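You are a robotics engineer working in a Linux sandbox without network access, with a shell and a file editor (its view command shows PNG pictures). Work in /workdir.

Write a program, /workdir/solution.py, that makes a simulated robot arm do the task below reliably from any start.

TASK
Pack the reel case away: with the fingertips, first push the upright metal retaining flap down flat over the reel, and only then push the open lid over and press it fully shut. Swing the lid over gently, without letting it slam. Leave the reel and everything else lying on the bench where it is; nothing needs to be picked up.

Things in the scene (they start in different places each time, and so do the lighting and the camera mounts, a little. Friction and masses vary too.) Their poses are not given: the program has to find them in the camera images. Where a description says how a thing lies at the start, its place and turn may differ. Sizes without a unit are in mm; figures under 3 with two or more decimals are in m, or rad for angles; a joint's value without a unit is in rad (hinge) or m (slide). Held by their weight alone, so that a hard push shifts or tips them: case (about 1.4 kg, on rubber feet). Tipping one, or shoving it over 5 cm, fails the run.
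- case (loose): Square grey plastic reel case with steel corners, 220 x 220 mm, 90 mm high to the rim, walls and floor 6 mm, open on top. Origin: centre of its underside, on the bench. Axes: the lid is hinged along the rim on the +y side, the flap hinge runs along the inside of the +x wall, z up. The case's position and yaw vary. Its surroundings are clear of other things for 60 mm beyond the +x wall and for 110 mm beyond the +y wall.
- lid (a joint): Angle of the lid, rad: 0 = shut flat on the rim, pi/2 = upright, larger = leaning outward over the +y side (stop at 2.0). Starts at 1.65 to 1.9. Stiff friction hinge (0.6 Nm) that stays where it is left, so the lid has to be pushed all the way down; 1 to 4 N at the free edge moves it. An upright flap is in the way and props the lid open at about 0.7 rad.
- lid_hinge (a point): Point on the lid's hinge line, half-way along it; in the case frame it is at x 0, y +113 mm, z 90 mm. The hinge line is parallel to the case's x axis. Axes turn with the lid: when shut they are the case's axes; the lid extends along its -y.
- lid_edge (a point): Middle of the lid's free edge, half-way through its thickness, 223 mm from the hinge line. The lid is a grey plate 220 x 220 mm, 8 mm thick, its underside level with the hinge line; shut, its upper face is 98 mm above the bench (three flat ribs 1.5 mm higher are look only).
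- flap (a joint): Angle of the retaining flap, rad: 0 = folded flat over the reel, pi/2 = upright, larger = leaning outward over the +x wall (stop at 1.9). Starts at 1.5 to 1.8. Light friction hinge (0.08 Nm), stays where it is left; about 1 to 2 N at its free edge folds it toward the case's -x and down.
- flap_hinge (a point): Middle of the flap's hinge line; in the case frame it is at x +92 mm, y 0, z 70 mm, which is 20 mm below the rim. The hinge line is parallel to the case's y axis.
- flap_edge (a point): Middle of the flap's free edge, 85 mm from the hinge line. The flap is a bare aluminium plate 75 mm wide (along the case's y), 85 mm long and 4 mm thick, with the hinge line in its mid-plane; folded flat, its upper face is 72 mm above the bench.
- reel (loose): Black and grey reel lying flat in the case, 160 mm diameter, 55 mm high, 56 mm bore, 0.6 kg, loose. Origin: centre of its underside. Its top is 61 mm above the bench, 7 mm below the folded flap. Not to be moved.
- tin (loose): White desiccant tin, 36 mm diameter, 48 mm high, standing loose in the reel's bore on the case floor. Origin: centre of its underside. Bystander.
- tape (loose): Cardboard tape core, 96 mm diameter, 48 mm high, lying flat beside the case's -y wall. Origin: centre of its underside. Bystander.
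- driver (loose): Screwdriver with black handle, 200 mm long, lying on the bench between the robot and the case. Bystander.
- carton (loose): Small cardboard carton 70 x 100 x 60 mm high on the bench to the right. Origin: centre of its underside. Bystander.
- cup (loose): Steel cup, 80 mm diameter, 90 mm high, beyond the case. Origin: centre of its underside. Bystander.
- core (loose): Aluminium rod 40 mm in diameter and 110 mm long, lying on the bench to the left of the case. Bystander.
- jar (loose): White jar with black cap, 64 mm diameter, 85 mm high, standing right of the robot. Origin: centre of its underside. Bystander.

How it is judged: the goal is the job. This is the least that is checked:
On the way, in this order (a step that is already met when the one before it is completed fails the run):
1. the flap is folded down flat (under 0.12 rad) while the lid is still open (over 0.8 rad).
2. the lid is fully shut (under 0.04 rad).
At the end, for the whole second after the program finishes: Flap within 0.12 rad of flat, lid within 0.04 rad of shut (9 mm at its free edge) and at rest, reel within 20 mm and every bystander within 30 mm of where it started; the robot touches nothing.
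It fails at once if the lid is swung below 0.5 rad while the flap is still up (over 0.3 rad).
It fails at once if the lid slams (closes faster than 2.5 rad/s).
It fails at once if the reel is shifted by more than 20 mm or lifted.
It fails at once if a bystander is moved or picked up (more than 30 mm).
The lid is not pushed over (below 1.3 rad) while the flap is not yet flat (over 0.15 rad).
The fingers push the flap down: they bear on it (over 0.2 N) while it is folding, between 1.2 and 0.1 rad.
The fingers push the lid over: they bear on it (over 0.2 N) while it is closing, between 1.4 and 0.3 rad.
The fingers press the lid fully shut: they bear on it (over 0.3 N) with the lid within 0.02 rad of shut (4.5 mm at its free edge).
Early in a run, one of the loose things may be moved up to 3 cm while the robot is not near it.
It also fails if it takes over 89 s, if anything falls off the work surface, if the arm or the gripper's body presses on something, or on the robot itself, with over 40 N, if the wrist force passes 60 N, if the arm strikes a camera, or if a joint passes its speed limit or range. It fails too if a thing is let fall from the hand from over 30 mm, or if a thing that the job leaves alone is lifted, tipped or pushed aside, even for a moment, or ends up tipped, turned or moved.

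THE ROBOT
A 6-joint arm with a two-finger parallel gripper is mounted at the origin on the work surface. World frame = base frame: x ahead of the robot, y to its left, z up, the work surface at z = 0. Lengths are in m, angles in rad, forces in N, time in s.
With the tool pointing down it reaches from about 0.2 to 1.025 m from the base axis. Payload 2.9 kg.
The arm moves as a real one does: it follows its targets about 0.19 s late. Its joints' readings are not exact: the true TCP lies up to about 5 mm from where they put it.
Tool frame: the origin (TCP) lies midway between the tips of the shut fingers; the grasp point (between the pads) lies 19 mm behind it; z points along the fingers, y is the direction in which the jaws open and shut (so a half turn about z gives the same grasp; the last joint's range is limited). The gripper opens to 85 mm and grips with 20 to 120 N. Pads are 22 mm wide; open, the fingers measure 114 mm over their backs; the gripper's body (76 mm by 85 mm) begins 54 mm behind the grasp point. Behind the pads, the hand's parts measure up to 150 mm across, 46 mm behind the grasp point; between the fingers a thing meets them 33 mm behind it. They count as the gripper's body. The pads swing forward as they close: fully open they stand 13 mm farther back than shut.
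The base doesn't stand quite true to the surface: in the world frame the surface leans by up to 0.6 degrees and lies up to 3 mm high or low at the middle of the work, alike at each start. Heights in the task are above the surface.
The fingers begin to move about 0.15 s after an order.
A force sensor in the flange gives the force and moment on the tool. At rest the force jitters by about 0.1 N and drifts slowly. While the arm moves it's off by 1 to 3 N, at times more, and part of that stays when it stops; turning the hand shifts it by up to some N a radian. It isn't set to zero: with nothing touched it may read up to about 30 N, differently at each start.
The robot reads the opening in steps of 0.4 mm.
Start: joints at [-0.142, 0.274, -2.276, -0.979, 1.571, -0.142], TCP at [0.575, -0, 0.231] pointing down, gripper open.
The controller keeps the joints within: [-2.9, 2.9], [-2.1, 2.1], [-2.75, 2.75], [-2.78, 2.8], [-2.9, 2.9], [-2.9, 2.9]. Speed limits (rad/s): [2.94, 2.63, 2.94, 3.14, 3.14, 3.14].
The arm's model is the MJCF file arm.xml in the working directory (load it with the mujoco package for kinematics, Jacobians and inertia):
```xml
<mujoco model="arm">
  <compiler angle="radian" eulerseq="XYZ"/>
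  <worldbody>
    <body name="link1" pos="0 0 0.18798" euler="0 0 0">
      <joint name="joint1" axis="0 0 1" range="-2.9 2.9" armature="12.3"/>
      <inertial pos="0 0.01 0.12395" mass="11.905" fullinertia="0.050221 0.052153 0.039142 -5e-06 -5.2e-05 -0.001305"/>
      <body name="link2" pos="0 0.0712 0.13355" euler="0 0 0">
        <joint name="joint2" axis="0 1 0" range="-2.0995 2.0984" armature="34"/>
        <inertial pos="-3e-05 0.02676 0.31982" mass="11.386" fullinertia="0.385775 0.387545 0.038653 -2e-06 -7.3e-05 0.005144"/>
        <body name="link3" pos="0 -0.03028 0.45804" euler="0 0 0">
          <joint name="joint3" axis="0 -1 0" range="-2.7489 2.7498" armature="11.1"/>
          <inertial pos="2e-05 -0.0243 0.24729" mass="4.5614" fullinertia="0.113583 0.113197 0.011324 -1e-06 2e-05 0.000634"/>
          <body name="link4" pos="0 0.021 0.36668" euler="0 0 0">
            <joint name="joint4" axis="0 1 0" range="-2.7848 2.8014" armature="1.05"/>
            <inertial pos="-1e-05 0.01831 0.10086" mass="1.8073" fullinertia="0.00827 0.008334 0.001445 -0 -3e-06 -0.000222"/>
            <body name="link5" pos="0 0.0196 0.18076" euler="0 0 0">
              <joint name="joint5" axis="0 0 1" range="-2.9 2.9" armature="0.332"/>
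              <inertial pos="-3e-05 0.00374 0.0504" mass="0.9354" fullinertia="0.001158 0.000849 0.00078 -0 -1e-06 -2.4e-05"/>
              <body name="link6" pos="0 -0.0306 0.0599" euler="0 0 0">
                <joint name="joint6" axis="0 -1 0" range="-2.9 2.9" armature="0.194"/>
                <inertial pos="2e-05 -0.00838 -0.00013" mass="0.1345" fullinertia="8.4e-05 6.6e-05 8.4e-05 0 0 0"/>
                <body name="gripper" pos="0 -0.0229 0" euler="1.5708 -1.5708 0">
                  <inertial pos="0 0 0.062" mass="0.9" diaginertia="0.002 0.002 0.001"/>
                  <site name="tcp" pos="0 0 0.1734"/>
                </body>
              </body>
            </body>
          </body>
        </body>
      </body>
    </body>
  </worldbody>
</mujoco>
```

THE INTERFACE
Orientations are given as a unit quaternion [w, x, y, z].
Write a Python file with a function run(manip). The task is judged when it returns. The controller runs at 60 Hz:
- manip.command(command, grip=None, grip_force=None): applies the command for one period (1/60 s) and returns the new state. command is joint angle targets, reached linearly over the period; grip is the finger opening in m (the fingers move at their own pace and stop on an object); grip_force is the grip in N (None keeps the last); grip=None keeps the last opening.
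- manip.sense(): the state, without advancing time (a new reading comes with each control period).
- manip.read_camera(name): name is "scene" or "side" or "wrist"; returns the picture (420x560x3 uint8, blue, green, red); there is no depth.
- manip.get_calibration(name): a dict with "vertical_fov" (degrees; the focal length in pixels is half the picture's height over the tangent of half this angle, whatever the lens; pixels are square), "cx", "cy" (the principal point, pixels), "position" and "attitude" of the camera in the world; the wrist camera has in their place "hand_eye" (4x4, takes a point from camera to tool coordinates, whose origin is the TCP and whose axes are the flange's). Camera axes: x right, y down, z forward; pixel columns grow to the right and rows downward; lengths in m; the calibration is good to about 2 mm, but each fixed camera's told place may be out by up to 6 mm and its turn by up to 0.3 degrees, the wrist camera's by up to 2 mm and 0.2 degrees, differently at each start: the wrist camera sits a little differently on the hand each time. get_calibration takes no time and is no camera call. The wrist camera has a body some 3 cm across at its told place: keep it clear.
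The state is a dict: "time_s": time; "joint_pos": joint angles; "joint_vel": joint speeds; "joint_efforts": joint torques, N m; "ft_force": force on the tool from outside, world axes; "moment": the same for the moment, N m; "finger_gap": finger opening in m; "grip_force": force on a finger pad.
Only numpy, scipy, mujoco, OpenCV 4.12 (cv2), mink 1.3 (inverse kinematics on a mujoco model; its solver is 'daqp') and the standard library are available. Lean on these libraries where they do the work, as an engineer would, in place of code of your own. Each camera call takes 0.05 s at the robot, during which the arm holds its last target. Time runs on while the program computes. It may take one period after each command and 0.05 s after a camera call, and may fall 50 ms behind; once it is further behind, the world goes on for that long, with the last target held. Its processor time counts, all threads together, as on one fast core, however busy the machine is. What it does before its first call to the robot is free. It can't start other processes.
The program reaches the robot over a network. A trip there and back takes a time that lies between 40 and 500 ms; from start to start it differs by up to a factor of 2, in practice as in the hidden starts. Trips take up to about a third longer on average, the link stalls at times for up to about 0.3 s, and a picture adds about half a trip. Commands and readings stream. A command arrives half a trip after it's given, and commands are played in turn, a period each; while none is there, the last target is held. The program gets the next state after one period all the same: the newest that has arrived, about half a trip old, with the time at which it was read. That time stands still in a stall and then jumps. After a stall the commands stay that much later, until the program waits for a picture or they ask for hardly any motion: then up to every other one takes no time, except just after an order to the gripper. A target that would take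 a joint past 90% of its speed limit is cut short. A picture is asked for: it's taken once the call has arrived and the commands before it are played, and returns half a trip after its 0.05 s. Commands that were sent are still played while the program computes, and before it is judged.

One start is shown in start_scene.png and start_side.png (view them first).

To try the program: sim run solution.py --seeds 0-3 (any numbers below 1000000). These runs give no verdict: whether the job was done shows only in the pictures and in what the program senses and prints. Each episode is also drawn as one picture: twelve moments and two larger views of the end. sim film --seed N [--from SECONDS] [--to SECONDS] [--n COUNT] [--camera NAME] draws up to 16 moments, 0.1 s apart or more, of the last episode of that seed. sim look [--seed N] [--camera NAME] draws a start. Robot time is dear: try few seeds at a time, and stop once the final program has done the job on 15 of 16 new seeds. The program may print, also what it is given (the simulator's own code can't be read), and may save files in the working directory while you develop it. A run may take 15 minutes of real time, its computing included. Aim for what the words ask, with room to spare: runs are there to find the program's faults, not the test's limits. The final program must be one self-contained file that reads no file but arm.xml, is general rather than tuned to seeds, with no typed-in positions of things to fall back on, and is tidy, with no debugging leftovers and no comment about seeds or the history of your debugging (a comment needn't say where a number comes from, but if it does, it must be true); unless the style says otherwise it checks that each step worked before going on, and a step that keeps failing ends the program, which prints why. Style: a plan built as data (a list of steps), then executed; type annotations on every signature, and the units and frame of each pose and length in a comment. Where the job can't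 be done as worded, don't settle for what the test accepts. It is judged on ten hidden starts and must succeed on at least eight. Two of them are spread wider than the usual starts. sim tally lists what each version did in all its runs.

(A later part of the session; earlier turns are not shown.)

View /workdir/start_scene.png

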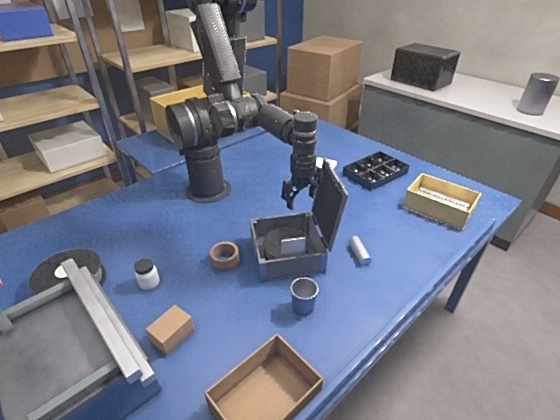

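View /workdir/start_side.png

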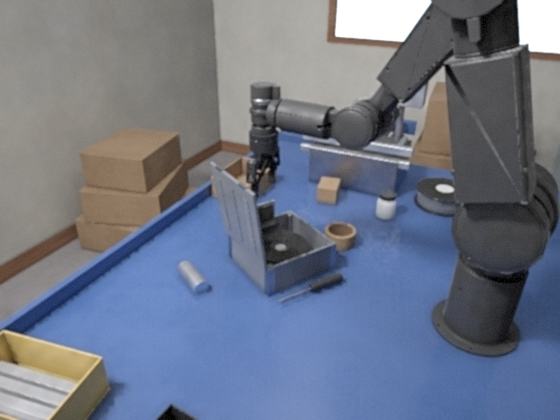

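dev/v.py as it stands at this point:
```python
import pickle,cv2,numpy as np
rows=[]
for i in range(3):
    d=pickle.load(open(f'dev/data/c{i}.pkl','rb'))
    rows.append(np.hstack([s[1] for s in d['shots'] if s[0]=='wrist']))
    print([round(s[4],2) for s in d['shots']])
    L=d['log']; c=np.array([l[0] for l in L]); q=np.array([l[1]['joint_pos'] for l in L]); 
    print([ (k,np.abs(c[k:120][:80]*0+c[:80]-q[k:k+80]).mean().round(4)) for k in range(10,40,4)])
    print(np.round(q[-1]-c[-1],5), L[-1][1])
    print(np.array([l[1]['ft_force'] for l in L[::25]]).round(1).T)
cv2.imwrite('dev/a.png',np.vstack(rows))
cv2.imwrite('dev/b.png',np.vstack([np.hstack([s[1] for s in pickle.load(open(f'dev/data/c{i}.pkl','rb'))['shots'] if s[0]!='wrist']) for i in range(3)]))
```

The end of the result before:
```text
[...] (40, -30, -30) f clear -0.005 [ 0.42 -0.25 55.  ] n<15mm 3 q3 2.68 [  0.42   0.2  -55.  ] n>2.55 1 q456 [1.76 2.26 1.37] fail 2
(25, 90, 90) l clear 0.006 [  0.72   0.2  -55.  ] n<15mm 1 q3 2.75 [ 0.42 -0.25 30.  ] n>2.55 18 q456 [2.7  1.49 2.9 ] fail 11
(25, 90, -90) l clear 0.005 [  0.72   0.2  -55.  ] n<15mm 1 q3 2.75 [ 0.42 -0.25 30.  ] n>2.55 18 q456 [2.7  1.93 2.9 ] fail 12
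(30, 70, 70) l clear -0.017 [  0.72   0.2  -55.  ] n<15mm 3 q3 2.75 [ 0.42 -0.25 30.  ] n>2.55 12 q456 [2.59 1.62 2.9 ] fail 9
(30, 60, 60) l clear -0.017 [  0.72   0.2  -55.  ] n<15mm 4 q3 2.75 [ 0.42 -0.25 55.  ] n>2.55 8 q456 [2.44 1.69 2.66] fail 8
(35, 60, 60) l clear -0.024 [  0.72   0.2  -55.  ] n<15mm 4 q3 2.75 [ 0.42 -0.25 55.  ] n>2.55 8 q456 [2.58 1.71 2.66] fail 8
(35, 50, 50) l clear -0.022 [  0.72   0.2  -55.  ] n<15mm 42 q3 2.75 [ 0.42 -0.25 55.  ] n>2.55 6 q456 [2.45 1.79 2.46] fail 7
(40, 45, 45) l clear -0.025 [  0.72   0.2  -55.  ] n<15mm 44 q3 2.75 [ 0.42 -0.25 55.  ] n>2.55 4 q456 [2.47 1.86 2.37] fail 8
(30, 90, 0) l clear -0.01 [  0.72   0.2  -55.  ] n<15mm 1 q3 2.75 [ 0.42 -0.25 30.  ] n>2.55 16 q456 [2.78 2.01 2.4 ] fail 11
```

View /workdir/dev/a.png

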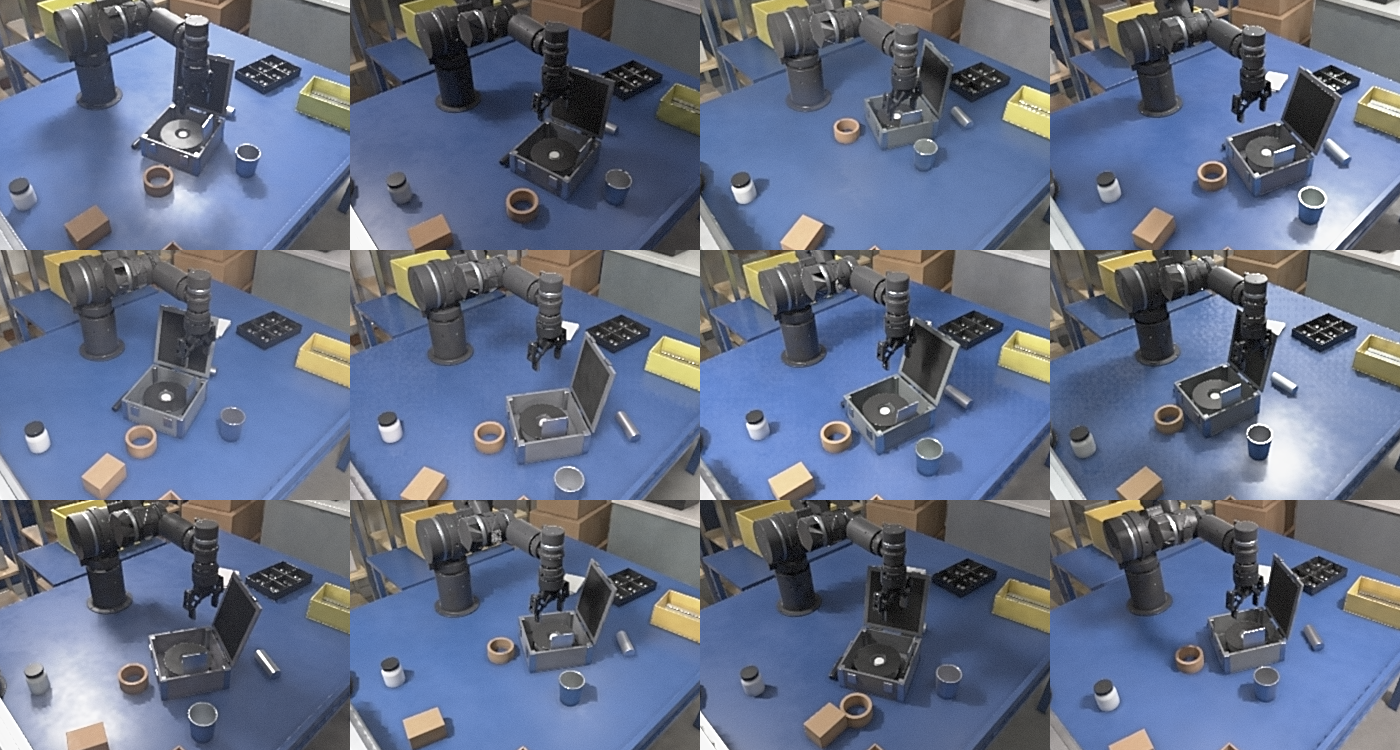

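```bash
cd /workdir; cat > solution.py <<'E'
"""Pack the reel case away: fold the retaining flap flat, then push the lid shut.

The case is found by fitting a model of three boxes (body, lid, flap) to its outline
in the pictures. The shut fingertips then follow an arc about each hinge and creep
the last stretch until the force sensor feels the stop. PLAN lists the steps.

Units: m, rad, N, s; px in pictures. A pose is a 4x4 matrix. Frames:
  world  robot base: x ahead, y left, z up, bench at z = 0
  case   centre of the case's underside: flap hinge at +x, lid hinge at +y, z up
  part   on a hinge line, turning with the part; the case's axes when the part is down
  tool   TCP between the shut fingertips: z along the fingers, y across the jaws
"""
from __future__ import annotations

import itertools
from collections import deque
from dataclasses import dataclass, field
from functools import partial
from typing import Any, Callable, Sequence

import cv2
import mink
import mujoco
import numpy as np
from scipy.ndimage import map_coordinates
from scipy.optimize import least_squares
from scipy.spatial.transform import Rotation, Slerp

Array = np.ndarray


class StepFailed(Exception):
    """A step did not do what it should; the message says why."""


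def make_pose(position: Sequence[float], rotation: Array) -> Array:
    """Pose from a position (m) and a rotation matrix, both in the same frame."""
    pose = np.eye(4)
    pose[:3, :3], pose[:3, 3] = rotation, position
    return pose


# ------------------------------------------------------------------ the case

# A case state is (x, y, yaw, lid, flap): origin (m) and yaw (rad) in the world frame,
# then the two hinge angles (rad).
X, Y, YAW, LID_ANGLE, FLAP_ANGLE = range(5)


@dataclass(frozen=True)
class Part:
    """One box of the case model."""
    name: str
    centre: tuple[float, float, float]                     # m, part frame
    half: tuple[float, float, float]                       # half sizes, m, part frame
    hinge: tuple[float, float, float] = (0.0, 0.0, 0.0)    # m, case frame
    axis: tuple[float, float, float] = (0.0, 0.0, 0.0)     # opening axis, case frame; 0 if fixed
    index: int = YAW                                       # its angle's place in a case state

    def frames(self, states: Array) -> tuple[Array, Array]:
        """Origins (n, 3; m) and rotations (n, 3, 3) of the part frame in the world frame."""
        yaw = Rotation.from_rotvec(np.outer(states[:, YAW], (0, 0, 1))).as_matrix()
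        swing = Rotation.from_rotvec(np.outer(states[:, self.index], self.axis)).as_matrix()
        origins = yaw @ np.array(self.hinge)
        origins[:, :2] += states[:, :2]
        return origins, yaw @ swing

    def pose(self, state: Array) -> Array:
        """Pose of the part frame in the world frame (m)."""
        origins, rotations = self.frames(state[None])
        return make_pose(origins[0], rotations[0])

    def box_pose(self, state: Array) -> Array:
        """Pose of the box's centre in the world frame (m)."""
        return self.pose(state) @ make_pose(self.centre, np.eye(3))

    def at(self, state: Array, angle: float) -> Array:
        """The case state with this part turned to the angle (rad)."""
        turned = state.copy()
        turned[self.index] = angle
        return turned


BODY = Part("case", (0, 0, 0.045), (0.110, 0.110, 0.045))
LID = Part("lid", (0, -0.113, 0.004), (0.110, 0.110, 0.004),
           (0, 0.113, 0.090), (-1, 0, 0), LID_ANGLE)
FLAP = Part("flap", (-0.0425, 0, 0), (0.0425, 0.0375, 0.002),
            (0.092, 0, 0.070), (0, 1, 0), FLAP_ANGLE)
PARTS = (BODY, LID, FLAP)
FLAP_START_MAX = 1.8    # rad, the farthest out that the flap starts


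# ------------------------------------------------------------------ vision

# Boxes round what the shut hand hides from the wrist camera: (centre, half sizes), m, tool frame.
HAND_BOXES = (((0, 0, -0.025), (0.013, 0.018, 0.027)), ((0, 0, -0.090), (0.024, 0.085, 0.048)))
SEARCH_X = (0.30, 0.90)     # m, world frame: the stretch of bench searched for the case
SEARCH_Y = (-0.45, 0.45)    # m, world frame
MIN_SUPPORT = 0.55          # share of the model's outline that must lie on edges in the pictures


@dataclass(frozen=True)
class View:
    """One picture with its camera."""
    pose: Array             # camera in the world frame, m
    focal: float            # px
    principal: Array        # (column, row), px
    blue: Array             # blueness per pixel: high on the bench, near 0 on the grey case
    light: Array            # log brightness per pixel
    tool: Array | None      # TCP pose in the world frame (m) for the wrist camera, else None

    @property
    def eye(self) -> Array:
        """Camera position, m, world frame."""
        return self.pose[:3, 3]

    def project(self, points: Array) -> Array:
        """Pixels (column, row) of world points (m)."""
        local = (points - self.eye) @ self.pose[:3, :3]
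        return self.focal * local[..., :2] / np.maximum(local[..., 2:], 1e-3) + self.principal

    def sample(self, channel: Array, points: Array) -> Array:
        """A channel's values at world points (m); NaN outside the picture."""
        pixels = self.project(points)
        return map_coordinates(channel, (pixels[..., 1], pixels[..., 0]), order=1, cval=np.nan)

    def blocked(self, points: Array, box: Array, half: Sequence[float]) -> Array:
        """Which world points (m) lie behind a box, given its world pose and half sizes (m)."""
        start = (self.eye - box[:3, 3]) @ box[:3, :3]
        rays = (points - self.eye) @ box[:3, :3] + 1e-12
        near, far = (-np.array(half) - start) / rays, (np.array(half) - start) / rays
        enter, leave = np.minimum(near, far).max(-1), np.maximum(near, far).min(-1)
        return (enter < leave) & (enter < 1) & (leave > 0)

    def behind_hand(self, points: Array) -> Array:
        """Which world points (m) the hand hides from the wrist camera."""
        hidden = np.zeros(points.shape[:-1], bool)
        if self.tool is not None:
            for centre, half in HAND_BOXES:
                hidden |= self.blocked(points, self.tool @ make_pose(centre, np.eye(3)), half)
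        return hidden


def make_view(picture: Array, calibration: dict[str, Any], tool: Array) -> View:
    """View from a BGR picture, its calibration and the TCP's world pose (m) at the time."""
    on_hand = "hand_eye" in calibration
    if on_hand:
        pose = tool @ np.asarray(calibration["hand_eye"])
    else:
        attitude = Rotation.from_quat(calibration["attitude"], scalar_first=True)
        pose = make_pose(calibration["position"], attitude.as_matrix())
    smooth = cv2.GaussianBlur(picture.astype(np.float32), (0, 0), 0.8)
    blue, red = smooth[..., 0], smooth[..., 2]
    return View(pose=pose,
                focal=picture.shape[0] / 2 / np.tan(np.radians(calibration["vertical_fov"]) / 2),
                principal=np.array([calibration["cx"], calibration["cy"]]),
                blue=(blue - red) / (blue + red + 30),
                light=np.log(smooth.mean(axis=2) + 30),
                tool=tool if on_hand else None)


def box_edges(part: Part, spacing: float) -> Array:
    """Samples `spacing` m apart on a part's edges, in the part frame, as (4, n, 3):
    points (m), edge directions, and the normals of the two faces that meet there."""
    axes, half, rows = np.eye(3), np.array(part.half), []
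    for k, side_a, side_b in itertools.product(range(3), (-1, 1), (-1, 1)):
        face_a, face_b = side_a * axes[k - 1], side_b * axes[k - 2]
        count = round(2 * half[k] / spacing)
        for i in range(count):
            point = part.centre + half * (face_a + face_b + axes[k] * ((2 * i + 1) / count - 1))
            rows.append((point, axes[k], face_a, face_b))
    return np.array(rows).transpose(1, 0, 2)


def outline(part: Part, edges: Array, states: Array, eye: Array) -> tuple[Array, Array, Array]:
    """Per state and edge sample: the world point (m), the unit vector that leads out of the
    part as seen from `eye` (m, world frame), and whether the sample is on the part's outline."""
    origins, rotations = part.frames(states)
    offsets, along, face_a, face_b = (e @ rotations.transpose(0, 2, 1) for e in edges)
    points = origins[:, None] + offsets
    sight = points - eye
    facing_a, facing_b = (face_a * sight).sum(-1), (face_b * sight).sum(-1)
    outward = np.cross(along, sight)
    outward *= np.sign((outward * (face_a + face_b)).sum(-1, keepdims=True))
    outward /= np.linalg.norm(outward, axis=-1, keepdims=True) + 1e-12
    return points, outward, facing_a * facing_b < 0


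def outline_contrast(views: Sequence[View], states: Array) -> Array:
    """Per state, how much bluer the pictures are just outside the case's outline than inside."""
    straddle = 0.010    # m, to either side of the outline
    score = np.zeros(len(states))
    for part in (BODY, LID):
        edges = box_edges(part, 0.055)
        for view in views:
            points, outward, on_outline = outline(part, edges, states, view.eye)
            owner = np.nonzero(on_outline)[0]
            points, outward = points[on_outline], outward[on_outline]
            rise = (view.sample(view.blue, points + straddle * outward)
                    - view.sample(view.blue, points - straddle * outward))
            votes = np.nan_to_num(np.tanh(rise / 0.12)) * ~view.behind_hand(points)
            score += np.bincount(owner, votes, len(states))
    return score


def state_grid(*values: Sequence[float]) -> Array:
    """Every combination of the values given for the five entries of a case state."""
    return np.stack(np.meshgrid(*values, indexing="ij"), -1).reshape(-1, 5)


def search_bench(views: Sequence[View]) -> Array:
    """Rough case state from a search over the bench and over every yaw."""
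    places = state_grid(np.arange(*SEARCH_X, 0.015), np.arange(*SEARCH_Y, 0.015),
                        [0], [1.78], [FLAP_START_MAX])
    # Points (m, about the case's origin) that are inside the case whatever its yaw.
    core = np.array([(0.09 * np.cos(a), 0.09 * np.sin(a), z)
                     for a in np.arange(8) * np.pi / 4 for z in (0.02, 0.08)])
    points = places[:, None, :3] + core
    bench_like = np.zeros(len(places))
    for view in views:
        blue = np.where(view.behind_hand(points), np.nan, view.sample(view.blue, points))
        bench_like += np.nan_to_num(np.clip(blue, 0.1, 0.35), nan=0.25).mean(axis=1)
    turns = state_grid([0], [0], np.radians(np.arange(-180, 180, 8)), [0], [0])
    states = (places[np.argsort(bench_like)[:120], None] + turns).reshape(-1, 5)
    return states[np.argmax(outline_contrast(views, states))]


def search_nearby(views: Sequence[View], state: Array) -> Array:
    """Best state near the given one; wide enough to catch a case that has been nudged."""
    for reach, turn in ((0.036, 0.21), (0.012, 0.07)):     # m, rad
        shifts, turns = np.linspace(-reach, reach, 7), np.linspace(-turn, turn, 7)
        states = state + state_grid(shifts, shifts, turns, [0], [0])
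        state = states[np.argmax(outline_contrast(views, states))]
    states = np.array([LID.at(state, angle) for angle in np.arange(0, 2.01, 0.02)])
    return states[np.argmax(outline_contrast(views, states))]


def visible_outline(view: View, part: Part, edges: Array, state: Array) -> tuple[Array, ...]:
    """Indices, world points (m) and outward vectors of the outline samples that the view shows."""
    points, outward, shown = (a[0] for a in outline(part, edges, state[None], view.eye))
    shown &= ~view.behind_hand(points) & np.isfinite(view.sample(view.blue, points))
    if part is FLAP:
        # The flap stands inside the body: below the rim it shows only through the opening.
        rim = 2 * BODY.half[2]
        to_rim = np.maximum(0, (rim - points[:, 2:]) / (view.eye[2] - points[:, 2:]))
        body = BODY.pose(state)
        crossing = (points + to_rim * (view.eye - points) - body[:3, 3]) @ body[:3, :3]
        shown &= (points[:, 2] > rim) | (np.abs(crossing[:, :2]).max(axis=1) < 0.100)
    for other in (LID,) if part is FLAP else PARTS[:2]:
        if other is not part:
            shown &= ~view.blocked(points, other.box_pose(state), other.half)
    return np.flatnonzero(shown), points[shown], outward[shown]


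def edge_profiles(view: View, points: Array, outward: Array, offsets: Array) -> tuple[Array, Array]:
    """Rise of blueness and of log brightness over 2 px outward, at each offset (m) from
    each world point (m)."""
    pixel = np.linalg.norm(points - view.eye, axis=1)[:, None, None] / view.focal    # m per px
    probes = points[:, None] + offsets[:, None] * outward[:, None]
    step = pixel * outward[:, None]
    blue, light = (np.nan_to_num(view.sample(c, probes + step) - view.sample(c, probes - step))
                   for c in (view.blue, view.light))
    return blue, light


@dataclass(frozen=True)
class Matches:
    """Outline samples of one part paired with edges found in one view."""
    view: int           # index of the view
    part: Part
    local: Array        # the samples, m, part frame
    found: Array        # a point on the sight line of each edge, m, world frame
    outward: Array      # unit vectors across the edges, world frame
    sigma: float        # expected misfit, m
    sought: int         # samples for which an edge was looked for


def match_edges(views: Sequence[View], state: Array, reach: float) -> list[Matches]:
    """Pair the outline of body and lid with the strongest edges within `reach` m of it."""
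    offsets, matches = np.linspace(-reach, reach, 41), []
    for part in (BODY, LID):
        edges = box_edges(part, 0.008)
        for number, view in enumerate(views):
            indices, points, outward = visible_outline(view, part, edges, state)
            blue, light = edge_profiles(view, points, outward, offsets)
            strength = blue / 0.05 + np.tanh(np.abs(light) / 0.3)
            best = strength.argmax(axis=1)
            keep = (strength.max(axis=1) > 0.7) & (best > 0) & (best < len(offsets) - 1)
            found = points + offsets[best, None] * outward
            matches.append(Matches(number, part, edges[0, indices[keep]], found[keep],
                                   outward[keep], 0.003 if view.tool is None else 0.0012,
                                   len(indices)))
    return matches


def misfits(unknowns: Array, matches: Sequence[Matches]) -> Array:
    """Misfits in sigmas for a case state followed by a world shift (m) of each view."""
    state, shifts = unknowns[:5], unknowns[5:].reshape(-1, 3)
    poses = {part: part.pose(state) for part in (BODY, LID)}
    rows = []
    for m in matches:
        points = m.local @ poses[m.part][:3, :3].T + poses[m.part][:3, 3] + shifts[m.view]
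        rows.append(((points - m.found) * m.outward).sum(axis=1) / m.sigma)
    return np.concatenate(rows)


def fit_case(views: Sequence[View], state: Array) -> tuple[Array, float]:
    """Case state fitted to the edges, and the share of the outline that they support.
    Each fixed camera is allowed a small shift, as its calibration is the less exact."""
    slack = np.repeat([0.002 if v.tool is None else 0.0004 for v in views], 3)    # m
    unknowns = np.concatenate([state, np.zeros(len(slack))])

    def residuals(values: Array, matches: Sequence[Matches]) -> Array:
        robust = misfits(values, matches)
        robust = np.sign(robust) * np.sqrt(np.log1p(robust ** 2))
        return np.concatenate([robust, values[5:] / slack, values[:5] - state])

    for reach in (0.016, 0.010, 0.008):    # m
        matches = match_edges(views, unknowns[:5], reach)
        unknowns = least_squares(residuals, unknowns, args=(matches,), x_scale="jac",
                                 ftol=1e-4, max_nfev=15).x
    supported = np.sum(np.abs(misfits(unknowns, matches)) < 1.5)
    return unknowns[:5], supported / max(1, sum(m.sought for m in matches))


def flap_scores(views: Sequence[View], state: Array, angles: Array) -> Array:
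    """Per angle (rad), how well the flap's outline lies on brightness edges."""
    edges, offsets = box_edges(FLAP, 0.004), np.linspace(-0.0015, 0.0015, 3)    # m
    scores = []
    for angle in angles:
        votes = []
        for view in views:
            _, points, outward = visible_outline(view, FLAP, edges, FLAP.at(state, angle))
            _, light = edge_profiles(view, points, outward, offsets)
            votes.append(np.tanh(np.abs(light).max(axis=1) / 0.15))
        scores.append(np.concatenate(votes).mean())
    return np.array(scores)


# ------------------------------------------------------------------ the arm

RATE = 60                   # commands per s
JOINT_SPEED_MAX = 1.5       # rad/s, about half the joints' limits
BUMP_FORCE = 20.0           # N, more than this means that the hand has run into something
DOWN = np.diag([1.0, -1.0, -1.0])    # tool axes when pointing down, wrist camera toward +x
TIP_CORNERS = np.array([(x, y, 0) for x in (-0.011, 0.011)
                        for y in (-0.007, 0.007)])    # shut fingertips, m, tool frame

# Capsules round the arm: body, the two ends (m, body frame), radius (m).
CAPSULES = {
    "column": ("link1", (0, 0, -0.15), (0, 0, 0.14), 0.10),
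    "upper_arm": ("link2", (0, 0.03, 0), (0, 0.03, 0.458), 0.08),
    "forearm": ("link3", (0, -0.02, 0.05), (0, -0.02, 0.367), 0.055),
    "wrist_joint": ("link4", (0, -0.05, 0), (0, 0.03, 0), 0.055),
    "wrist": ("link4", (0, 0.02, 0), (0, 0.02, 0.24), 0.048),
    "hand": ("gripper", (0, 0, -0.08), (0, 0, 0.06), 0.045),
    "knuckles": ("gripper", (0, -0.05, 0.095), (0, 0.05, 0.095), 0.022),
    "camera": ("gripper", (0.068, 0.021, 0.03), (0.04, 0.021, 0.03), 0.022),
}
SELF_PAIRS = tuple(itertools.product(("column", "upper_arm"),
                                     ("wrist", "hand", "knuckles", "camera")))
CASE_PAIRS = tuple(itertools.product(list(CAPSULES)[2:], (BODY.name, LID.name)))


class Kinematics:
    """The arm's model, with capsules for the links and boxes for the case."""

    def __init__(self) -> None:
        spec = mujoco.MjSpec.from_file("arm.xml")
        for name, (body, start, end, radius) in CAPSULES.items():
            spec.body(body).add_geom(name=name, type=mujoco.mjtGeom.mjGEOM_CAPSULE,
                                     fromto=[*start, *end], size=[radius, 0, 0])
        for part in (BODY, LID):
            spec.worldbody.add_body(name=part.name, mocap=True).add_geom(
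                name=part.name, type=mujoco.mjtGeom.mjGEOM_BOX, size=part.half)
        self.model = spec.compile()
        self.configuration = mink.Configuration(self.model)
        self.task = mink.FrameTask("tcp", "site", position_cost=1.0, orientation_cost=0.5,
                                   lm_damping=1.0)
        self.limits = [mink.ConfigurationLimit(self.model)]

    def tool_pose(self, joints: Array) -> Array:
        """TCP pose in the world frame (m) for joint angles (rad)."""
        self.configuration.update(np.asarray(joints))
        return self.configuration.get_transform_frame_to_world("tcp", "site").as_matrix()

    def solve(self, poses: Sequence[Array], joints: Array) -> Array:
        """Joint angles (rad) for a run of TCP poses (world frame, m), starting from `joints`."""
        self.configuration.update(joints)
        path = []
        for pose in poses:
            self.task.set_target(mink.SE3.from_matrix(pose))
            for _ in range(40):
                step = mink.solve_ik(self.configuration, [self.task], 1.0, "daqp", 1e-6,
                                     limits=self.limits)
                self.configuration.integrate_inplace(step, 1.0)
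                if np.linalg.norm(self.task.compute_error(self.configuration)) < 2e-5:
                    break
            else:
                raise StepFailed(f"the hand cannot reach {pose[:3, 3].round(3)}")
            path.append(self.configuration.q.copy())
        return np.array(path)

    def room(self, joints: Array, state: Array) -> float:
        """Room left to the case, the arm itself and the joint limits: 1 is ample, 0 is none."""
        ample_gap, ample_angle = 0.025, 0.25    # m, rad
        data = self.configuration.data
        for number, part in enumerate((BODY, LID)):
            box = part.box_pose(state)
            data.mocap_pos[number] = box[:3, 3]
            data.mocap_quat[number] = Rotation.from_matrix(box[:3, :3]).as_quat(scalar_first=True)
        self.configuration.update(joints)
        gap = min(mujoco.mj_geomDistance(self.model, data, self.model.geom(a).id,
                                         self.model.geom(b).id, ample_gap, None)
                  for a, b in SELF_PAIRS + CASE_PAIRS)
        angle = np.abs(self.model.jnt_range - joints[:, None]).min()
        return min(gap / ample_gap, angle / ample_angle)


def eased(duration: float) -> Array:
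    """Progress from 0 to 1, one value per period over `duration` s, starting and ending at rest."""
    time = np.linspace(0, 1, max(2, round(duration * RATE)))
    return time ** 2 * (3 - 2 * time)


class Robot:
    """Moves the arm, takes pictures and watches the wrist force."""

    def __init__(self, manip: Any) -> None:
        self.kinematics = Kinematics()
        self.manip = manip
        self.reading = manip.sense()
        self.target = np.array(self.reading["joint_pos"])               # rad
        self.forces = deque([self.reading["ft_force"]], maxlen=5)       # N, world frame
        self.force_zero = np.array(self.reading["ft_force"])            # N, world frame

    def tool_pose(self) -> Array:
        """Measured TCP pose, world frame, m."""
        return self.kinematics.tool_pose(self.reading["joint_pos"])

    def target_pose(self) -> Array:
        """Commanded TCP pose, world frame, m."""
        return self.kinematics.tool_pose(self.target)

    def force(self) -> Array:
        """Smoothed force on the tool since it was last zeroed, N, world frame."""
        return np.mean(self.forces, axis=0) - self.force_zero

    def zero_force(self) -> None:
        self.force_zero = np.mean(self.forces, axis=0)

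    def send(self, joints: Array) -> None:
        """Command joint angles (rad) for one period, with the fingers shut."""
        self.target = joints
        self.reading = self.manip.command(joints, grip=0.0)
        self.forces.append(self.reading["ft_force"])

    def hold(self, duration: float) -> None:
        """Keep the target until the readings have moved on by `duration` s."""
        end = self.reading["time_s"] + duration
        while self.reading["time_s"] < end:
            self.send(self.target)

    def settle(self) -> None:
        """Wait until the arm has come to rest at its target."""
        end = self.reading["time_s"] + 2.0
        while self.reading["time_s"] < end and (
                np.abs(self.reading["joint_pos"] - self.target).max() > 0.003
                or np.abs(self.reading["joint_vel"]).max() > 0.01):
            self.send(self.target)

    def follow(self, poses: Sequence[Array], duration: float, limit: float = BUMP_FORCE) -> bool:
        """Run through evenly spaced TCP poses (world frame, m) in about `duration` s.
        Stops and returns False if the force passes `limit` N."""
        knots = self.kinematics.solve(poses, self.target)
        steepest = np.abs(np.diff(knots, axis=0)).max() * (len(knots) - 1)
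        progress = eased(max(duration, 1.5 * steepest / JOINT_SPEED_MAX))
        for joints in make_interp_spline(np.linspace(0, 1, len(knots)), knots)(progress):
            self.send(joints)
            if np.linalg.norm(self.force()) > limit:
                self.target = np.array(self.reading["joint_pos"])
                return False
        return True

    def move(self, goal: Array, speed: float = 0.25, limit: float = BUMP_FORCE) -> None:
        """Move the TCP straight to a pose (world frame, m) at a mean `speed` (m/s)."""
        start = self.target_pose()
        turn = Rotation.from_matrix([start[:3, :3], goal[:3, :3]])
        shares = np.linspace(0, 1, 16)
        poses = [make_pose(start[:3, 3] + share * (goal[:3, 3] - start[:3, 3]), rotation)
                 for share, rotation in zip(shares, Slerp([0, 1], turn)(shares).as_matrix())]
        duration = max(0.6, np.linalg.norm(goal[:3, 3] - start[:3, 3]) / speed,
                       (turn[0].inv() * turn[1]).magnitude() / 0.9)
        if not self.follow(poses, duration, limit):
            raise StepFailed("the hand ran into something")

    def look(self) -> list[View]:
        """Pictures from all three cameras, with the arm at rest; the wrist's comes first."""
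        self.settle()
        views = []
        for name in ("wrist", "scene", "side"):
            picture = self.manip.read_camera(name)
            self.reading = self.manip.sense()
            views.append(make_view(picture, self.manip.get_calibration(name), self.tool_pose()))
        return views


# ------------------------------------------------------------------ pushing

TRAVEL_HEIGHT = 0.38    # m, world z at which the TCP passes well over the open lid
CREEP_RANGE = 0.011     # m, above and below the model's stop, in which the real one is felt for
CREEP_SPEED = 0.0025    # m/s, slow enough for the force readings to arrive in time


def hand_attitude(lean: float, toward: float, twist: float) -> Array:
    """Tool axes in the case frame (all rad): pointing down, turned by `twist` about the
    vertical, then leaned by `lean` so that the wrist moves toward the bearing `toward`."""
    tilt = Rotation.from_rotvec(lean * np.array([-np.sin(toward), np.cos(toward), 0]))
    return (tilt * Rotation.from_euler("z", twist)).as_matrix() @ DOWN


@dataclass(frozen=True)
class Push:
    """How the fingertips swing one part down."""
    part: Part
    radius: float                   # m, from the hinge line to the fingertips' outer edge
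    run_up: float                   # rad, how far behind the part the arc begins
    speed: float                    # rad/s, mean along the arc
    stop_force: float               # N, upward force that shows that the part is on its stop
    attitudes: tuple[Array, ...]    # tool axes in the case frame, best first

    def tool_pose(self, state: Array, attitude: Array, angle: float) -> Array:
        """TCP pose (world frame, m) with the tips on the part's outer face at `angle` rad."""
        frame = self.part.pose(self.part.at(state, angle))
        rotation = BODY.pose(state)[:3, :3] @ attitude
        normal = frame[:3, 2]
        along = frame[:3, :3] @ np.cross((0, 0, 1), self.part.axis)
        corners = TIP_CORNERS @ rotation.T
        face = self.part.centre[2] + self.part.half[2]
        return make_pose(frame[:3, 3] + (self.radius - (corners @ along).max()) * along
                         + (face - (corners @ normal).min()) * normal, rotation)


FLAP_PUSH = Push(FLAP, radius=0.067, run_up=0.35, speed=0.55, stop_force=6.0, attitudes=tuple(
    hand_attitude(*np.radians((lean, toward, toward)))
    for lean in (30, 20, 40) for toward in (0, -20, -40, -60)))
LID_PUSH = Push(LID, radius=0.202, run_up=0.16, speed=0.33, stop_force=8.0, attitudes=tuple(
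    hand_attitude(*np.radians((lean, toward, twist)))
    for lean, toward in ((20, 90), (10, 90), (0, 0), (15, 0), (15, -40)) for twist in (-90, 90)))


def raised(pose: Array, height: float) -> Array:
    """The pose (world frame) moved straight up or down to a height, m."""
    return make_pose((pose[0, 3], pose[1, 3], height), pose[:3, :3])


def choose_attitude(robot: Robot, push: Push, state: Array) -> Array:
    """The first hand attitude (case frame) that leaves the arm ample room, else the roomiest."""
    angle = state[push.part.index]
    angles = np.linspace(angle + push.run_up, 0, 6)
    states = [state] * 3 + [push.part.at(state, min(a, angle)) for a in angles]
    best, best_room = None, 0.0
    for attitude in push.attitudes:
        arc = [push.tool_pose(state, attitude, a) for a in angles]
        descent = [raised(arc[0], z) for z in np.linspace(TRAVEL_HEIGHT, arc[0][2, 3], 4)[:3]]
        try:
            path = robot.kinematics.solve(descent + arc, robot.target)
        except StepFailed:
            continue
        room = min(map(robot.kinematics.room, path, states))
        if room > best_room:
            best, best_room = attitude, room
        if room >= 1:
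            break
    if best is None:
        raise StepFailed(f"the arm has no room to push the {push.part.name}")
    return best


def press_to_stop(robot: Robot, floor: float, stop_force: float) -> bool:
    """Creep down, no lower than world z = `floor` m, until `stop_force` N push back at rest."""
    start = robot.target_pose()
    drop = max(start[2, 3] - floor, 0.0)
    lowest = robot.kinematics.solve([raised(start, start[2, 3] - drop)], robot.target)[0]
    for joints in np.linspace(robot.target, lowest, round(drop / CREEP_SPEED * RATE) + 1):
        if robot.force()[2] > stop_force:
            robot.hold(0.3)
            if robot.force()[2] > stop_force:
                return True
        robot.send(joints)
        stamps = robot.stamps
        while stamps[0] == stamps[-1]:    # the link has stalled: do not press on blind
            robot.send(joints)
    robot.hold(0.8)
    return bool(robot.force()[2] > stop_force)


# ------------------------------------------------------------------ the steps

SURVEY_POSE = make_pose((0.50, 0.0, 0.52), DOWN)    # TCP, world frame, m: overlooks the bench
# TCP poses in the case frame (m) that put the whole case in the wrist camera's picture.
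OVERHEAD_POSE = make_pose((-0.04, 0.02, TRAVEL_HEIGHT), DOWN)
SLANTED_POSE = make_pose((-0.04, -0.14, TRAVEL_HEIGHT), hand_attitude(0.45, -np.pi / 2, 0.0))


@dataclass
class Job:
    """What the steps share."""
    robot: Robot
    state: Array = field(default_factory=lambda: np.zeros(5))    # case state, as last seen
    support: float = 0.0                # share of the outline that backed that state
    views: list[View] = field(default_factory=list)              # the latest pictures
    stop_height: float | None = None    # m, world z of the stop last felt, less the model's


def lift_hand(job: Job) -> None:
    """Go straight up to travel height."""
    pose = job.robot.target_pose()
    if pose[2, 3] < TRAVEL_HEIGHT - 0.001:
        job.robot.move(raised(pose, TRAVEL_HEIGHT), speed=0.18, limit=np.inf)


def shut_fingers(job: Job) -> None:
    job.robot.hold(1.0)
    job.robot.zero_force()


def find_case(job: Job) -> None:
    lift_hand(job)
    job.robot.move(SURVEY_POSE)
    job.views = job.robot.look()
    job.state, job.support = fit_case(job.views, search_nearby(job.views, search_bench(job.views)))


def measure_case(job: Job, viewpoint: Array) -> None:
    """Fit the case anew from a TCP pose given in the case frame (m)."""
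    lift_hand(job)
    job.robot.move(BODY.pose(job.state) @ viewpoint)
    job.views = job.robot.look()
    job.state, job.support = fit_case(job.views, search_nearby(job.views, job.state))


def swing_down(job: Job, push: Push) -> None:
    """Come down behind a part, swing it along its arc, press it on its stop and look at it."""
    robot, state = job.robot, job.state
    job.stop_height = None
    attitude = choose_attitude(robot, push, state)
    angles = np.linspace(state[push.part.index] + push.run_up, CREEP_RANGE / push.radius, 40)
    arc = [push.tool_pose(state, attitude, angle) for angle in angles]
    nominal = push.tool_pose(state, attitude, 0.0)[2, 3]
    robot.move(raised(arc[0], TRAVEL_HEIGHT))
    robot.move(arc[0], speed=0.13)
    robot.settle()
    robot.zero_force()
    if not robot.follow(arc, (angles[0] - angles[-1]) / push.speed):
        raise StepFailed(f"the {push.part.name} jammed on its way down")
    robot.settle()
    if press_to_stop(robot, nominal - CREEP_RANGE, push.stop_force):
        job.stop_height = robot.tool_pose()[2, 3] - nominal
        print(f"{push.part.name}: stop felt {1000 * job.stop_height:+.1f} mm from the model's, "
              f"with {robot.force()[2]:.1f} N")
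    measure_case(job, SLANTED_POSE)


def check_fingers_shut(job: Job) -> None:
    if job.robot.reading["finger_gap"] > 0.004:
        raise StepFailed("the fingers have not shut")


def check_case_seen(job: Job) -> None:
    x, y, yaw, lid, _ = job.state
    print(f"case at ({x:.4f}, {y:.4f}) m, yaw {yaw:.3f} rad, lid {lid:.3f} rad, "
          f"{job.support:.0%} of its outline seen")
    if job.support < MIN_SUPPORT:
        raise StepFailed("the pictures do not show the case clearly")


def check_flap_flat(job: Job) -> None:
    check_case_seen(job)
    angles = np.arange(-0.1, 1.91, 0.025)
    seen = angles[np.argmax(flap_scores(job.views[:1], job.state, angles))]
    print(f"flap seen at {seen:.2f} rad")
    if job.stop_height is None:
        raise StepFailed("the flap's stop was not felt")


def check_lid_shut(job: Job) -> None:
    check_case_seen(job)
    if job.stop_height is None:
        raise StepFailed("the lid's stop was not felt")


@dataclass(frozen=True)
class Step:
    name: str
    act: Callable[[Job], None]
    check: Callable[[Job], None]    # raises StepFailed unless the step has worked
    tries: int = 3


PLAN = [
    Step("shut the fingers", shut_fingers, check_fingers_shut),
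    Step("find the case", find_case, check_case_seen),
    Step("measure the case", partial(measure_case, viewpoint=OVERHEAD_POSE), check_case_seen),
    Step("fold the flap flat", partial(swing_down, push=FLAP_PUSH), check_flap_flat, tries=1),
    Step("push the lid shut", partial(swing_down, push=LID_PUSH), check_lid_shut, tries=1),
]


def carry_out(step: Step, job: Job) -> bool:
    """Try a step until its check passes; False if it keeps failing."""
    for attempt in range(1, step.tries + 1):
        try:
            step.act(job)
            step.check(job)
            return True
        except StepFailed as reason:
            print(f"'{step.name}' failed (try {attempt} of {step.tries}): {reason}")
            lift_hand(job)
    return False


def run(manip: Any) -> None:
    job = Job(Robot(manip))
    for step in PLAN:
        if not carry_out(step, job):
            print(f"stopping: could not {step.name}")
            return
    print("done: the flap is flat and the lid is shut")
E
python - <<'E'
s=open('solution.py').read()
s=s.replace("from scipy.ndimage","from scipy.interpolate import make_interp_spline\nfrom scipy.ndimage")
s=s.replace("""        self.force_zero = np.array(self.reading["ft_force"])            # N, world frame
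""","""        self.force_zero = np.array(self.reading["ft_force"])            # N, world frame
        self.stamps = deque([self.reading["time_s"]], maxlen=4)         # s, of the last readings
""")
s=s.replace("""        self.forces.append(self.reading["ft_force"])
""","""        self.forces.append(self.reading["ft_force"])
        self.stamps.append(self.reading["time_s"])
""")
open('solution.py','w').write(s)
E
cat > dev/tv.py <<'E'
import sys,pickle,time; sys.path.insert(0,'.')
from solution import *
def draw(im,v,st,parts=(BODY,LID)):
    im=cv2.resize(im,None,fx=2,fy=2,interpolation=cv2.INTER_CUBIC)
    for p in parts:
        _,pts,_=visible_outline(v,p,box_edges(p,.008),st)
        for u in v.project(pts): cv2.circle(im,tuple(np.round(u*2+.5).astype(int)),1,(0,0,255),-1)
    c=v.project(np.array([st[0],st[1],.12]))*2; x=int(np.clip(c[0]-300,0,520)); y=int(np.clip(c[1]-220,0,400))
    return im[y:y+440,x:x+600]
if __name__=='__main__':
  rows=[]
  for i in range(3):
    d=pickle.load(open(f'dev/data/c{i}.pkl','rb')); V=[make_view(s[1],d['cal'][s[0]],s[2]) for s in d['shots']]
    t=time.process_time(); s0=search_bench(V[:3]); t1=time.process_time(); s1=search_nearby(V[:3],s0); t2=time.process_time(); s2,sup=fit_case(V[:3],s1); t3=time.process_time()
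    print(s0.round(3),s1.round(3),s2.round(4),round(sup,2),np.round([t1-t,t2-t1,t3-t2],2))
    for k in (3,4):
        vs=[V[k],V[1],V[2]]; s,sup=fit_case(vs,search_nearby(vs,s2)); print('   ',s.round(4),round(sup,2))
    rows.append(np.hstack([draw(d['shots'][k][1],V[k],s2) for k in range(3)]))
  cv2.imwrite('dev/a.png',np.vstack(rows))
E
python dev/tv.py
```

View /workdir/dev/a.png

```text
[ 0.42  -0.195 -0.489  1.78   1.8  ] [ 0.42  -0.195 -0.512  1.78   1.8  ] [ 0.4229 -0.1995 -0.4919  1.7884  1.8   ] 0.51 [0.44 0.05 0.08]
    [ 0.4193 -0.1961 -0.4907  1.7879  1.8   ] 0.48
    [ 0.4137 -0.1955 -0.4982  1.7911  1.8   ] 0.54
[ 0.435 -0.015 -2.164  1.78   1.8  ] [ 0.431 -0.007 -2.188  0.     1.8  ] [ 0.4404 -0.0082 -2.1448  0.0064  1.8   ] 0.44 [0.37 0.05 0.09]
    [ 0.4561 -0.0204 -2.146   0.0141  1.8   ] 0.48
    [ 0.4565 -0.0214 -2.1464  0.0248  1.8   ] 0.47
[0.54  0.03  0.489 1.78  1.8  ] [0.54  0.034 0.512 0.    1.8  ] [0.5342 0.0373 0.5004 0.0018 1.8   ] 0.5 [0.38 0.05 0.07]
    [ 0.5331  0.0403  0.5007 -0.4097  1.8   ] 0.43
    [ 0.5321  0.0403  0.5053 -0.2461  1.8   ] 0.48
```

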